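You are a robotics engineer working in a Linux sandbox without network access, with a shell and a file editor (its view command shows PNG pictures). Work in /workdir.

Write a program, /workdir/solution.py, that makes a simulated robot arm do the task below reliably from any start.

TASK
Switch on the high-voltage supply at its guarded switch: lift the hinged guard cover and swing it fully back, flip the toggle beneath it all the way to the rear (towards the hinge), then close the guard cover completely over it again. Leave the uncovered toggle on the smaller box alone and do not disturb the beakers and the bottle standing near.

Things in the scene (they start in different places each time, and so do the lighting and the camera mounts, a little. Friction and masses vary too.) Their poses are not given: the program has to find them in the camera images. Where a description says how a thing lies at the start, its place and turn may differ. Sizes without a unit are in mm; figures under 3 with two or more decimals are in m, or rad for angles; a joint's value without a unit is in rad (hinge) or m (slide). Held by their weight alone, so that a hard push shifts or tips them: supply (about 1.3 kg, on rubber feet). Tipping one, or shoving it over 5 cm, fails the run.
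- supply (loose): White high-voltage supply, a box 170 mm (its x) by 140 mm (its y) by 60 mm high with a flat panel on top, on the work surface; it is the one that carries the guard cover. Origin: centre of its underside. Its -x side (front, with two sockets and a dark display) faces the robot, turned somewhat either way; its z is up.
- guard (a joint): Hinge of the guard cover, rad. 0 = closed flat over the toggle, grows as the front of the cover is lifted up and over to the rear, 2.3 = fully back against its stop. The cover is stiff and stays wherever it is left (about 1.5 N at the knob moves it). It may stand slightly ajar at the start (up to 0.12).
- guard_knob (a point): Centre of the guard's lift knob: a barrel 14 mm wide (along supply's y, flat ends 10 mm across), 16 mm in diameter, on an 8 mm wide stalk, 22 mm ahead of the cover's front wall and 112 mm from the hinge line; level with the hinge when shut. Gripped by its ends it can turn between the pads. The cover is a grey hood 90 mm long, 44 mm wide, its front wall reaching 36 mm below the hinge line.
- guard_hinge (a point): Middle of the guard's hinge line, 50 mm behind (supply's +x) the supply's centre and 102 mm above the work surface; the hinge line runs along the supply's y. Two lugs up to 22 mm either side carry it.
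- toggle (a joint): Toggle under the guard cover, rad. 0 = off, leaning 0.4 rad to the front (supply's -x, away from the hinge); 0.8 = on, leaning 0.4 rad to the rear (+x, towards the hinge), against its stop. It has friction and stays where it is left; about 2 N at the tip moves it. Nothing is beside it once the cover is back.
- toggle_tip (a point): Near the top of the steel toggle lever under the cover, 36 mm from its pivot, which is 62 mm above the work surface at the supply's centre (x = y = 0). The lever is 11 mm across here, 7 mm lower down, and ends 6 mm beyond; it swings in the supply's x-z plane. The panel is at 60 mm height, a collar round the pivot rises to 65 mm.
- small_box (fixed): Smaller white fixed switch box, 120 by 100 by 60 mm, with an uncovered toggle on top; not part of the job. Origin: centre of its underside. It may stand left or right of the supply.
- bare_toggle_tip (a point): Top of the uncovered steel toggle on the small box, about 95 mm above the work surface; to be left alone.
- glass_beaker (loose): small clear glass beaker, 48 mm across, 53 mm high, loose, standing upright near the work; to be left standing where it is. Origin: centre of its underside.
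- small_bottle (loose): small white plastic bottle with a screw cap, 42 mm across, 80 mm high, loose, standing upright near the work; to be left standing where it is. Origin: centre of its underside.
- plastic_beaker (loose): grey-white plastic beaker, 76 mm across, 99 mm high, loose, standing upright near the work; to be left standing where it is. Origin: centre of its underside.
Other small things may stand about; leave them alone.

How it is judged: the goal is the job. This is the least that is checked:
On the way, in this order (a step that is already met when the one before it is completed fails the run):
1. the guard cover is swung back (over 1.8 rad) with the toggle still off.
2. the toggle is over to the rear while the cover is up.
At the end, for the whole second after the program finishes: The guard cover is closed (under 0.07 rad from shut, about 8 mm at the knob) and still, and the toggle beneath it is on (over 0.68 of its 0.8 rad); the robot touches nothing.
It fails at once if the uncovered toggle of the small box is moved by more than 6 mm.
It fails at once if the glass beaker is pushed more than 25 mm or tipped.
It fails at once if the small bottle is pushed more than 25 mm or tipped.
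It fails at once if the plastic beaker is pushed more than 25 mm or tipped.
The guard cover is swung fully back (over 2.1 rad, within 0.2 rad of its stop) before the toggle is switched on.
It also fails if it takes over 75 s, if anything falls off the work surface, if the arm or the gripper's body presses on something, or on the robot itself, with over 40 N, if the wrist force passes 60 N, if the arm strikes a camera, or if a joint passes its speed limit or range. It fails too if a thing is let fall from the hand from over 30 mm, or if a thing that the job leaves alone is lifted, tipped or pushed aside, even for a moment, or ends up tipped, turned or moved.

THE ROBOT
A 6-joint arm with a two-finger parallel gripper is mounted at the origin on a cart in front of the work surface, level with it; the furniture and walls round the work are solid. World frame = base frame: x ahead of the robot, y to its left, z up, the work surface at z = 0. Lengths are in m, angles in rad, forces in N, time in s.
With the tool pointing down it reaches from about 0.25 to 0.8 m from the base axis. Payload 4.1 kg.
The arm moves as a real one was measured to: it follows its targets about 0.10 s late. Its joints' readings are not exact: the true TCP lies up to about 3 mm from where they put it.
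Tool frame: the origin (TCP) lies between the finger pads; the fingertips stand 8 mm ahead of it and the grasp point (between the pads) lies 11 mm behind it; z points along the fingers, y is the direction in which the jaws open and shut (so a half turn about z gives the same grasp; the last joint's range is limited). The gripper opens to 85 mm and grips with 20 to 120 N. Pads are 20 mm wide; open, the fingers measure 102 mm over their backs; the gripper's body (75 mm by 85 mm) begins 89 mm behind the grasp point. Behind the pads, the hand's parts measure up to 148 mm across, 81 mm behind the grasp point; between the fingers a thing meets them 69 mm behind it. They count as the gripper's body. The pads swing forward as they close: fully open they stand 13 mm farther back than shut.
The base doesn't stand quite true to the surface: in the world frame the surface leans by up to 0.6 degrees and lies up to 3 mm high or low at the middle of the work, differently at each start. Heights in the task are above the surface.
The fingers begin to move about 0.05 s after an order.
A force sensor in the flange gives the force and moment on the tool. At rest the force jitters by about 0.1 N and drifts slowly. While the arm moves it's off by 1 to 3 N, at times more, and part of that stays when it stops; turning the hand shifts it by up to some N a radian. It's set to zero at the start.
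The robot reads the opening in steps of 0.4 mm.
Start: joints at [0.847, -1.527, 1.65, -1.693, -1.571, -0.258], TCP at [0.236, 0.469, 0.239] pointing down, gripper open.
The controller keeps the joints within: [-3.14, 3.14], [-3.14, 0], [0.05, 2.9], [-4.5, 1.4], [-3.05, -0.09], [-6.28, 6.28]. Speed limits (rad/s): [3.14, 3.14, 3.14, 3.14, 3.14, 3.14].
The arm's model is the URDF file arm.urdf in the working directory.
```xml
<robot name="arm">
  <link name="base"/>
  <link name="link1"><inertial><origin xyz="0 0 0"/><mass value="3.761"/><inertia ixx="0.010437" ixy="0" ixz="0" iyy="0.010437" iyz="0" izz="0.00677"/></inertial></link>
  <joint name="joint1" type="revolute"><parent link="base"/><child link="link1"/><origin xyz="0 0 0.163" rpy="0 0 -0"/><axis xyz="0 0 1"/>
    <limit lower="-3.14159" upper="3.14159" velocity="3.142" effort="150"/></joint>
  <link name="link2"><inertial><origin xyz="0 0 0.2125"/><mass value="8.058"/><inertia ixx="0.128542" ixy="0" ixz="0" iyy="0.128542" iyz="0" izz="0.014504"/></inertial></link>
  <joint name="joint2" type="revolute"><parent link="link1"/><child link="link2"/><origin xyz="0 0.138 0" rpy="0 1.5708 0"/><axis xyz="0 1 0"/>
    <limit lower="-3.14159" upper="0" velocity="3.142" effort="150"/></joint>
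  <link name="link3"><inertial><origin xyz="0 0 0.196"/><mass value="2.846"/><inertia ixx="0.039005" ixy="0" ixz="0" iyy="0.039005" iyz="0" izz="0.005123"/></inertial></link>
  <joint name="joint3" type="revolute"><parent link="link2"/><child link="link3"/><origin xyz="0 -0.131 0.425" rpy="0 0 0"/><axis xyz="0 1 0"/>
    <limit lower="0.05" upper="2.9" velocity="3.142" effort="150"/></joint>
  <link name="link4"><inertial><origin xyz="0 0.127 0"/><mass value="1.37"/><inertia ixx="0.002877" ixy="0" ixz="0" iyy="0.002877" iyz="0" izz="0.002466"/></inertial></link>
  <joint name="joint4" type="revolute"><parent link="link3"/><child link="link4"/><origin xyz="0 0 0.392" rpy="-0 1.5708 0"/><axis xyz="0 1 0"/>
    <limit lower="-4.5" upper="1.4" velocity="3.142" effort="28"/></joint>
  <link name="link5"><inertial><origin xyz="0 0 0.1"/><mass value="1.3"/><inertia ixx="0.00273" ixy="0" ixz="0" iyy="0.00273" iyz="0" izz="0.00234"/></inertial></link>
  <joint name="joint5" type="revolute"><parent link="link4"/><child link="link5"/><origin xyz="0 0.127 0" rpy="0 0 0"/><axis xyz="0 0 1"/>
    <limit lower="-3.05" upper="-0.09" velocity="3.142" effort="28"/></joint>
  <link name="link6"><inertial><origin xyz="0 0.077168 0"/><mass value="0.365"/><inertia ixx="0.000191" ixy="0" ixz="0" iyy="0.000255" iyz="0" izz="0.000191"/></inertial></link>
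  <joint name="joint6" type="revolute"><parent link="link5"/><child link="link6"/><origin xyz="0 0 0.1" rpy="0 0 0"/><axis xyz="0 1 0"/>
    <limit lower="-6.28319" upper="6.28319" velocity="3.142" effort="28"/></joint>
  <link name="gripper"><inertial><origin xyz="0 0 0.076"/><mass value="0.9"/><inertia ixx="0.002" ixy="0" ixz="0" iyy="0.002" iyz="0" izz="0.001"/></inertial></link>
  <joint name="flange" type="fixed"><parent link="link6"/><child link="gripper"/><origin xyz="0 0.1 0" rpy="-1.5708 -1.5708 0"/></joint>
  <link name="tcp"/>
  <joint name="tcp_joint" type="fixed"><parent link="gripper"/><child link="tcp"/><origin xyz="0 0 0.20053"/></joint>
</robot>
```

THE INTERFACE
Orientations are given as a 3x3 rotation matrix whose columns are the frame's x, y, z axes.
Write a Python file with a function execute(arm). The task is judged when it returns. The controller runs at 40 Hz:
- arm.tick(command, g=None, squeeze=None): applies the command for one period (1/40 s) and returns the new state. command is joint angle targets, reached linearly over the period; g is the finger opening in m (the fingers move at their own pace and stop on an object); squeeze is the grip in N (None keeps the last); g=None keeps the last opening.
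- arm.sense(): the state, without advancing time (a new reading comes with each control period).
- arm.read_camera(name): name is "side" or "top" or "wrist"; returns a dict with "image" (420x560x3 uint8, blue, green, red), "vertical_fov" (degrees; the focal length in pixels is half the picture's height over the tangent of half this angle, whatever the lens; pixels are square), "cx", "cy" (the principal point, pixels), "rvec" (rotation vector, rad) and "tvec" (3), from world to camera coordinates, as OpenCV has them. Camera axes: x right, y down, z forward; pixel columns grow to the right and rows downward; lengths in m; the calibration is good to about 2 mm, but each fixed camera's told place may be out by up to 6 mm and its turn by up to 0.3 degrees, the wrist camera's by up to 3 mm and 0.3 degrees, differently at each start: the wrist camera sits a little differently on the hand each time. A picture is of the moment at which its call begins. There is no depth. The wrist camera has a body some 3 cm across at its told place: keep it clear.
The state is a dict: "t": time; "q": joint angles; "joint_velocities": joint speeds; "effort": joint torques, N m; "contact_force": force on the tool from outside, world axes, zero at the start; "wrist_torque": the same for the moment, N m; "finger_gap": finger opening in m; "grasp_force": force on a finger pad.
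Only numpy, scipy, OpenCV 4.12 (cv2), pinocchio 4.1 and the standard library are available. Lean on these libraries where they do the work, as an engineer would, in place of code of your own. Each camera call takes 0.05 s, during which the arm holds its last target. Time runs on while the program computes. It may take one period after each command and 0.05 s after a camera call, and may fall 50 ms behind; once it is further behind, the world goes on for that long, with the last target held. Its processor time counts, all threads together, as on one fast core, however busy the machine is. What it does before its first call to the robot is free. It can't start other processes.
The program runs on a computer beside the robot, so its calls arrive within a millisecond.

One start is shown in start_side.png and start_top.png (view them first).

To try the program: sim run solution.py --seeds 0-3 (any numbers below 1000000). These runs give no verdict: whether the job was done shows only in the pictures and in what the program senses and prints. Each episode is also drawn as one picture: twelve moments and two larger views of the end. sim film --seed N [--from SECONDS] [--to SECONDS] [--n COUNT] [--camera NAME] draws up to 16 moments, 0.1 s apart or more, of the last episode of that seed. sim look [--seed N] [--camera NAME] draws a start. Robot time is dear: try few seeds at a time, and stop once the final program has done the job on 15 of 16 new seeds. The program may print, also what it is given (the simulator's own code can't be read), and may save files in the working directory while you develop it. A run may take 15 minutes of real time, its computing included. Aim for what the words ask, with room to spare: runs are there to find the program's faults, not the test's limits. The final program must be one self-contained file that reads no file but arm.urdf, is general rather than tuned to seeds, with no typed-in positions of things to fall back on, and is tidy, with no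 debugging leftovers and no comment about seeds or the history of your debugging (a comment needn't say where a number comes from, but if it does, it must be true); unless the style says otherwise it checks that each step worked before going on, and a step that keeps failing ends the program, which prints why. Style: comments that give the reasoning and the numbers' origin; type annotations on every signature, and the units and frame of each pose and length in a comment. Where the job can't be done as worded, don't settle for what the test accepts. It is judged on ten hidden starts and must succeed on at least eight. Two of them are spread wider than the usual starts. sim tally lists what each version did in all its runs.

View /workdir/start_side.png

View /workdir/start_top.png

```bash
cd /workdir; ls -la; sim --help; sim run --help; sim look --help; sim film --help; nproc; python3 -V
```

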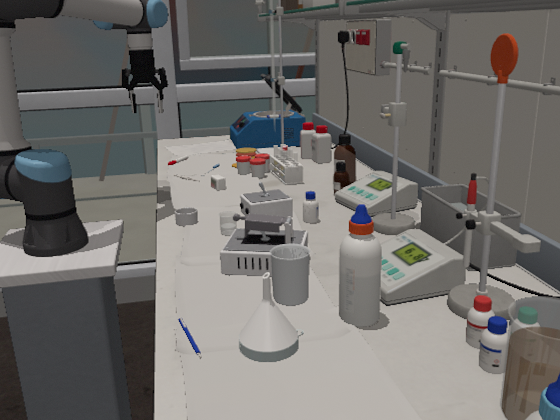

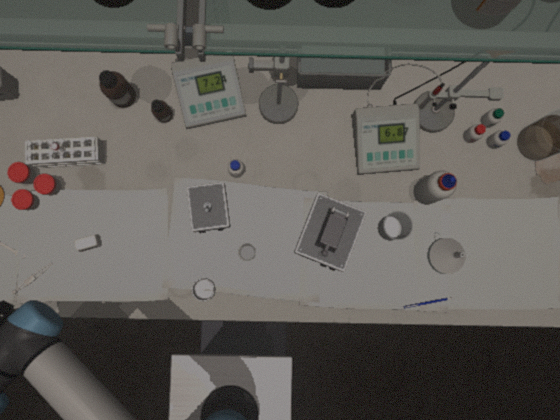

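```text
total 704
drwxr-xr-x  3 agent agent   4096 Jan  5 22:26 .
drwxr-xr-x 23 root  root    4096 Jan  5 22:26 ..
-rw-r--r--  1 agent agent   2854 Jan  1  1970 arm.urdf
drwxr-xr-x  2 agent agent   4096 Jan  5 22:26 pics
-rw-r--r--  1 agent agent 304999 Jan  1  1970 start_side.png
-rw-r--r--  1 agent agent 393281 Jan  1  1970 start_top.png
usage: sim [-h] {run,look,film,tally} ...

positional arguments:
  {run,look,film,tally}

options:
  -h, --help            show this help message and exit
usage: sim run [-h] [--seeds SEEDS] [--film] program

positional arguments:
  program

options:
  -h, --help     show this help message and exit
  --seeds SEEDS
  --film
usage: sim look [-h] [--seed SEED] [--camera CAMERA]

options:
  -h, --help       show this help message and exit
  --seed SEED
  --camera CAMERA
usage: sim film [-h] [--seed SEED] [--from START] [--to STOP] [--n N]
                [--camera CAMERA]

options:
  -h, --help       show this help message and exit
  --seed SEED
  --from START
  --to STOP
  --n N
  --camera CAMERA
4
Python 3.13.15
```

```bash
cd /workdir; for s in 1 2 3 4 5 6; do sim look --seed $s --camera top; done; sim look --seed 1 --camera wrist; sim look --seed 1; ls pics
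```

```text
picture: /workdir/pics/look_1.png
picture: /workdir/pics/look_2.png
picture: /workdir/pics/look_3.png
picture: /workdir/pics/look_4.png
picture: /workdir/pics/look_5.png
picture: /workdir/pics/look_6.png
picture: /workdir/pics/look_7.png
picture: /workdir/pics/look_8.png
look_1.png
look_2.png
look_3.png
look_4.png
look_5.png
look_6.png
look_7.png
look_8.png
```

```bash
cd /workdir; python3 -c "
import cv2,numpy as np
im=[cv2.imread(f'pics/look_{i}.png') for i in range(1,9)]
print([i.shape for i in im])
cv2.imwrite('m.png',np.vstack([np.hstack(im[0:3]),np.hstack(im[3:6])]))"
```

View /workdir/m.png

View /workdir/pics/look_7.png

```text
[(420, 560, 3), (420, 560, 3), (420, 560, 3), (420, 560, 3), (420, 560, 3), (420, 560, 3), (420, 560, 3), (420, 560, 3)]
```

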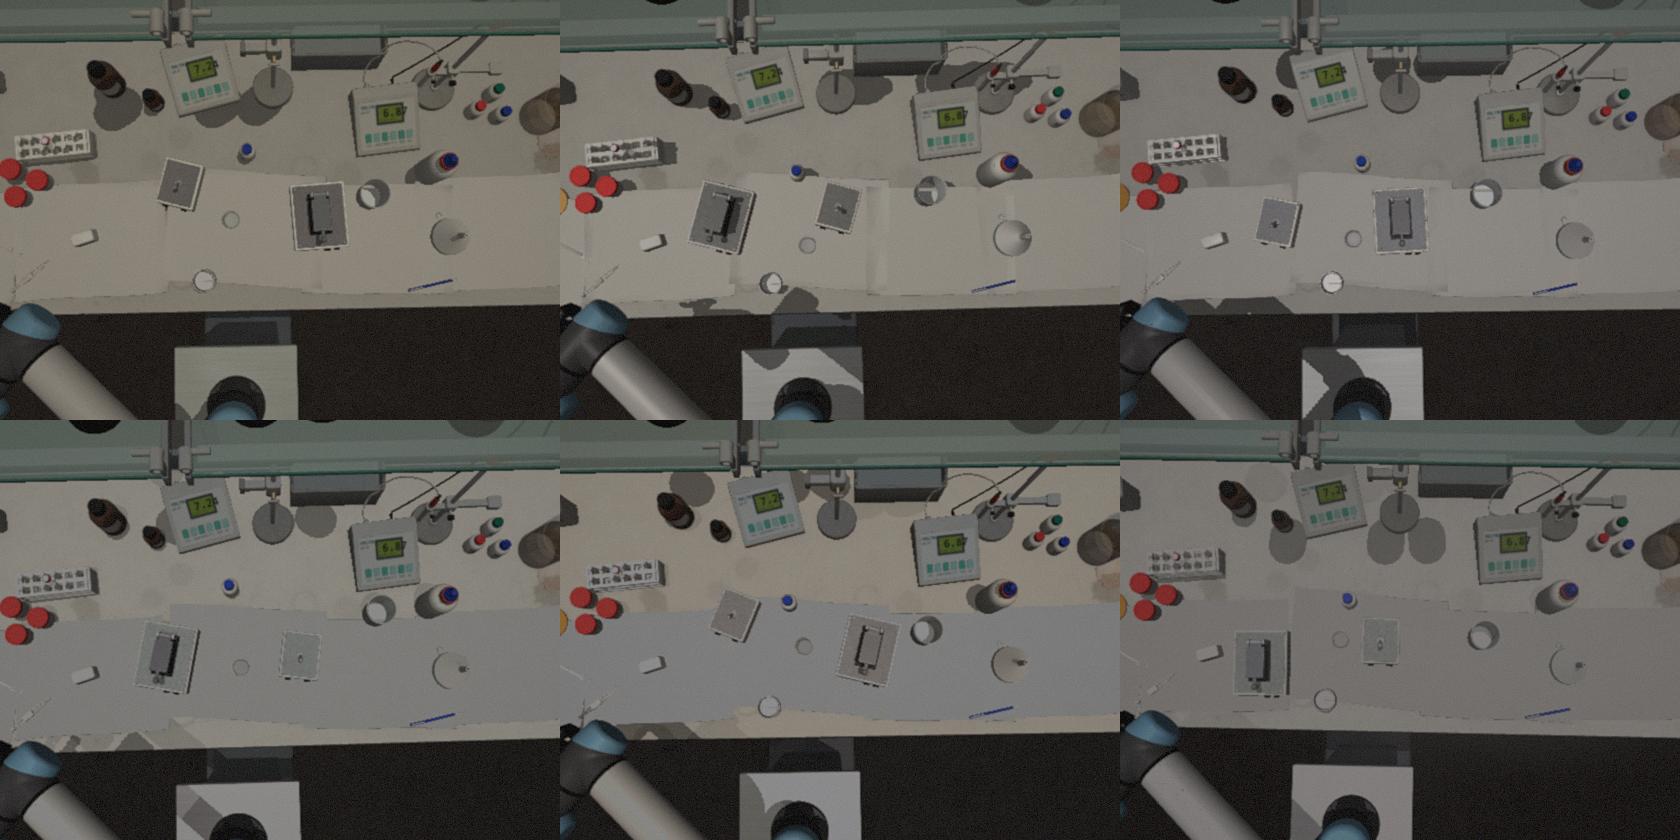

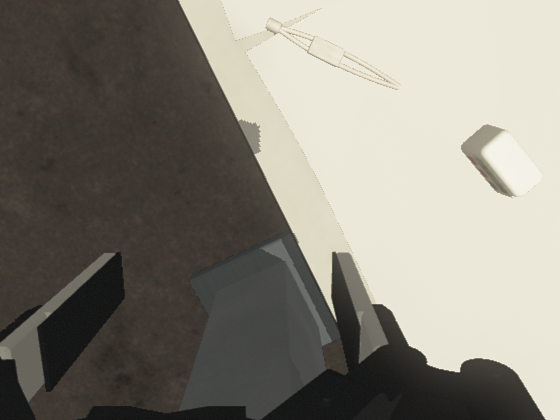

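```bash
cd /workdir; mkdir -p d; cat > probe.py <<'E'
import numpy as np, cv2, pinocchio as pin, pickle, time
def execute(arm):
    m=pin.buildModelFromUrdf('arm.urdf'); d=m.createData(); f=m.getFrameId('tcp')
    s=arm.sense(); pin.framesForwardKinematics(m,d,np.array(s['q'])); T=d.oMf[f].homogeneous
    np.set_printoptions(precision=4,suppress=True)
    print(s);print(T)
    out={}
    for n in ['top','side','wrist']:
        c=arm.read_camera(n); out[n]=c
        R=cv2.Rodrigues(np.array(c['rvec']))[0]; C=np.eye(4); C[:3,:3]=R.T; C[:3,3]=-R.T@np.array(c['tvec'])
        print(n,{k:v for k,v in c.items() if k!='image'}); print(C)
    print(np.linalg.inv(T)@C)
    pickle.dump(out,open('d/p_%d.pkl'%(int(abs(out['top']['tvec'][0])*1e6)),'wb'))
E
sim run probe.py --seeds 4-4; ls d
```

```text
seed 4: ran (1.45 s)
  peaks (forces smoothed over 0.04 s; joint_speed as a share of its limit): {'wrist_N': 0.01, 'joint_speed': 0.0}
  printed:
    {'t': 0.0, 'q': array([ 0.8469, -1.5271,  1.6496, -1.6932, -1.5708, -0.2581]), 'joint_velocities': array([-0.0004,  0.0002, -0.0004, -0.0003, -0.0004, -0.0001]), 'effort': array([ -0.1684, -24.8011, -23.0012,  -2.532 ,  -0.0171,  -0.0023]), 'contact_force': array([0., 0., 0.]), 'wrist_torque': array([ 0.0011, -0.0021,  0.0097]), 'grasp_force': 0.0, 'finger_gap': 0.0855}
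    [[ 0.4491  0.8935 -0.0001  0.2358]
     [ 0.8935 -0.4491 -0.0001  0.4691]
     [-0.0002 -0.     -1.      0.2391]
     [ 0.      0.      0.      1.    ]]
    top {'vertical_fov': 43.48662258427366, 'cx': 272.34792241971735, 'cy': 210.58994467450628, 'rvec': array([ 2.1411, -2.2117,  0.1138]), 'tvec': array([-0.0833,  0.5393,  1.3525])}
    [[-0.0328 -0.9949  0.0952  0.405 ]
     [-0.9994  0.0319 -0.0105 -0.0863]
     [ 0.0074 -0.0955 -0.9954  1.3984]
     [ 0.      0.      0.      1.    ]]
    side {'vertical_fov': 41.54436138711982, 'cx': 274.2017068543035, 'cy': 206.7592308584153, 'rvec': array([ 1.8677, -0.1599,  0.1402]), 'tvec': array([-0.5356,  0.0942,  1.3459])}
    [[ 0.9833 -0.0392  0.1777  0.2912]
     [-0.1813 -0.2946  0.9383 -1.3321]
     [ 0.0156 -0.9548 -0.2968  0.4977]
     [ 0.      0.      0.      1.    ]]
    wrist {'vertical_fov': 49.48452854367975, 'cx': 284.3859530044848, 'cy': 205.51725119717892, 'rvec': array([-2.8327,  0.6697,  0.0798]), 'tvec': array([-0.0224,  0.4802,  0.5466])}
    [[ 0.8941 -0.4353 -0.105   0.2865]
     [-0.4478 -0.8693 -0.2091  0.5218]
     [-0.0003  0.234  -0.9722  0.419 ]
     [ 0.      0.      0.      1.    ]]
    [[ 0.0014 -0.9723 -0.2338  0.0698]
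     [ 1.      0.0015  0.0001  0.0216]
     [ 0.0002 -0.2338  0.9723 -0.1799]
     [ 0.      0.      0.      1.    ]]
1 run
p_83341.pkl
```

```bash
cd /workdir; cat > probe2.py <<'E'
import numpy as np, cv2, pinocchio as pin, pickle, time
from scipy.spatial.transform import Rotation as Rot
m=pin.buildModelFromUrdf('arm.urdf'); d=m.createData(); f=m.getFrameId('tcp')
def fk(q):
    pin.framesForwardKinematics(m,d,np.array(q)); return d.oMf[f].copy()
def ik(p,R,q):
    T=pin.SE3(R,np.array(p,float))
    for i in range(100):
        e=pin.log6(fk(q).actInv(T)).vector
        if np.linalg.norm(e)<1e-6: break
        dq=np.linalg.solve(pin.computeFrameJacobian(m,d,q,f),e); q=q+dq*min(1,.3/abs(dq).max())
    return q
def RR(yaw,tilt): return Rot.from_euler('ZY',[yaw,-tilt]).as_matrix()@np.diag([1.,-1,-1])
def execute(arm):
    q=arm.sense()['q'].copy(); out=[]
    c=arm.read_camera('top')
    R=cv2.Rodrigues(c['rvec'])[0]; o=-R.T@c['tvec']; F=210/np.tan(np.radians(c['vertical_fov']/2))
    r=R.T@np.array([(167-c['cx'])/F,(237-c['cy'])/F,1]); P=o+r*(0.06-o[2])/r[2]; print(P); P[2]=0
    y0=-0.2; S=Rot.from_euler('z',y0).as_matrix()
    for p,yaw,t in [((-.07,0,.22),0,0),((-.07,0,.15),0,0),((-.13,0,.14),0,.5),((0,-.05,.17),1.57,0),((0,-.09,.14),1.57,.8),((0,.05,.17),-1.57,0),((0.0,0,.17),-1.57,-.4),((.06,0,.17),-3.1,0)]:
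        q1=ik(P+S@np.array(p),RR(y0+yaw,t),q); print(q1)
        n=int(40*max(1,abs(q1-q).max()/1.0))
        for i in range(n):
            s=(i+1)/n; arm.tick(q+(q1-q)*s**3*(10-15*s+6*s*s))
        q=q1
        for i in range(16): st=arm.tick(q)
        c=arm.read_camera('wrist'); c['T']=fk(st['q']).homogeneous; out.append(c); print(st['q']-q,st['contact_force'])
    pickle.dump(out,open('d/views4.pkl','wb'))
E
sed -i 's/((0,.05,.17),-1.57,0)/((-.03,0,.2),0,0),((0,.05,.17),-1.57,0)/' probe2.py
sim run probe2.py --seeds 4-4; python3 -c "
import cv2,numpy as np,pickle
im=[c['image'] for c in pickle.load(open('d/views4.pkl','rb'))]
cv2.imwrite('m.png',np.vstack([np.hstack(im[i:i+3]) for i in (0,3,6)]))"
```

View /workdir/m.png

```text
seed 4: ran (18.1 s)
  peaks (forces smoothed over 0.04 s; joint_speed as a share of its limit): {'wrist_N': 2.48, 'joint_speed': 0.59}
  printed:
    [0.47431946 0.16897693 0.06      ]
    [ 0.11764267 -1.71852357  1.87952407 -1.73180532 -1.57079284  0.31764634]
    [-1.86669066e-05  1.55694288e-05  2.39322039e-05  1.31881727e-06
      4.83734427e-06  5.65988624e-06] [1.31849258 5.2935637  0.0518027 ]
    [ 0.11764267 -1.67347312  2.02568637 -1.92301807 -1.57079284  0.31764634]
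    [-1.86677510e-05  2.51248875e-05 -1.43696484e-05 -2.99347892e-05
      2.88373444e-05  5.65904189e-06] [0.67299118 5.93016696 0.30490353]
    [ 0.36971964 -1.9518027   2.4741497  -2.52430445 -1.83236559  0.51213126]
    [ 3.64828577e-07 -9.30324840e-06  3.43021964e-05 -1.55548078e-05
     -1.04061904e-05 -3.12564522e-05] [ 0.15712733  5.45739912 -2.00388447]
    [-0.03032777 -1.6026119   1.90637736 -1.87456552 -1.5707957  -1.4003241 ]
    [ 3.97707714e-05  2.38962409e-05  2.66380159e-05  9.51900868e-06
      1.97036776e-05 -2.79024287e-05] [ 0.96618685 -1.2033903   0.64680139]
    [-0.61993919 -1.6114735   2.14576192 -1.70827644 -0.85627095 -2.1397547 ]
    [ 7.19308797e-06 -3.05049484e-05  1.80760566e-05 -7.55959494e-06
     -1.04989740e-06 -1.29792376e-06] [ 1.55168853 -0.24468096 -3.73351291]
    [ 0.09052321 -1.62577624  1.84912493 -1.79415359 -1.57079291  0.29052686]
    [-3.12115398e-05 -1.97642113e-05  2.70716053e-05  9.59173357e-06
     -1.90937461e-05  5.14005770e-06] [ 0.46150531  5.64713837 -0.47680034]
    [ 0.16788221 -1.47816149  1.7776352  -1.87028081 -1.57079765  1.93788588]
    [ 2.17888585e-05 -1.05081988e-05  2.08043694e-05 -3.19444406e-06
     -2.63549393e-05 -5.88434430e-06] [6.55642621 5.56837429 0.12647395]
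    [-0.1796458  -1.6452604   2.01276764 -1.94658313 -1.17087726  1.59203514]
    [-1.82028450e-05  4.00073871e-07  1.63551805e-05 -8.87314259e-06
     -2.27379126e-05  1.68589643e-05] [6.67384031 5.64488728 0.8672328 ]
    [ 0.04299019 -1.41984657  1.71129042 -1.86224679 -1.57079992  3.34299386]
    [1.78134516e-05 6.57439966e-06 1.75752607e-05 3.87884351e-05
     1.19249869e-05 1.41413826e-05] [ 6.79522768 -0.35363342  0.61634529]
seed 4 drawn, picture: /workdir/pics/film_2_4.png
1 run
```

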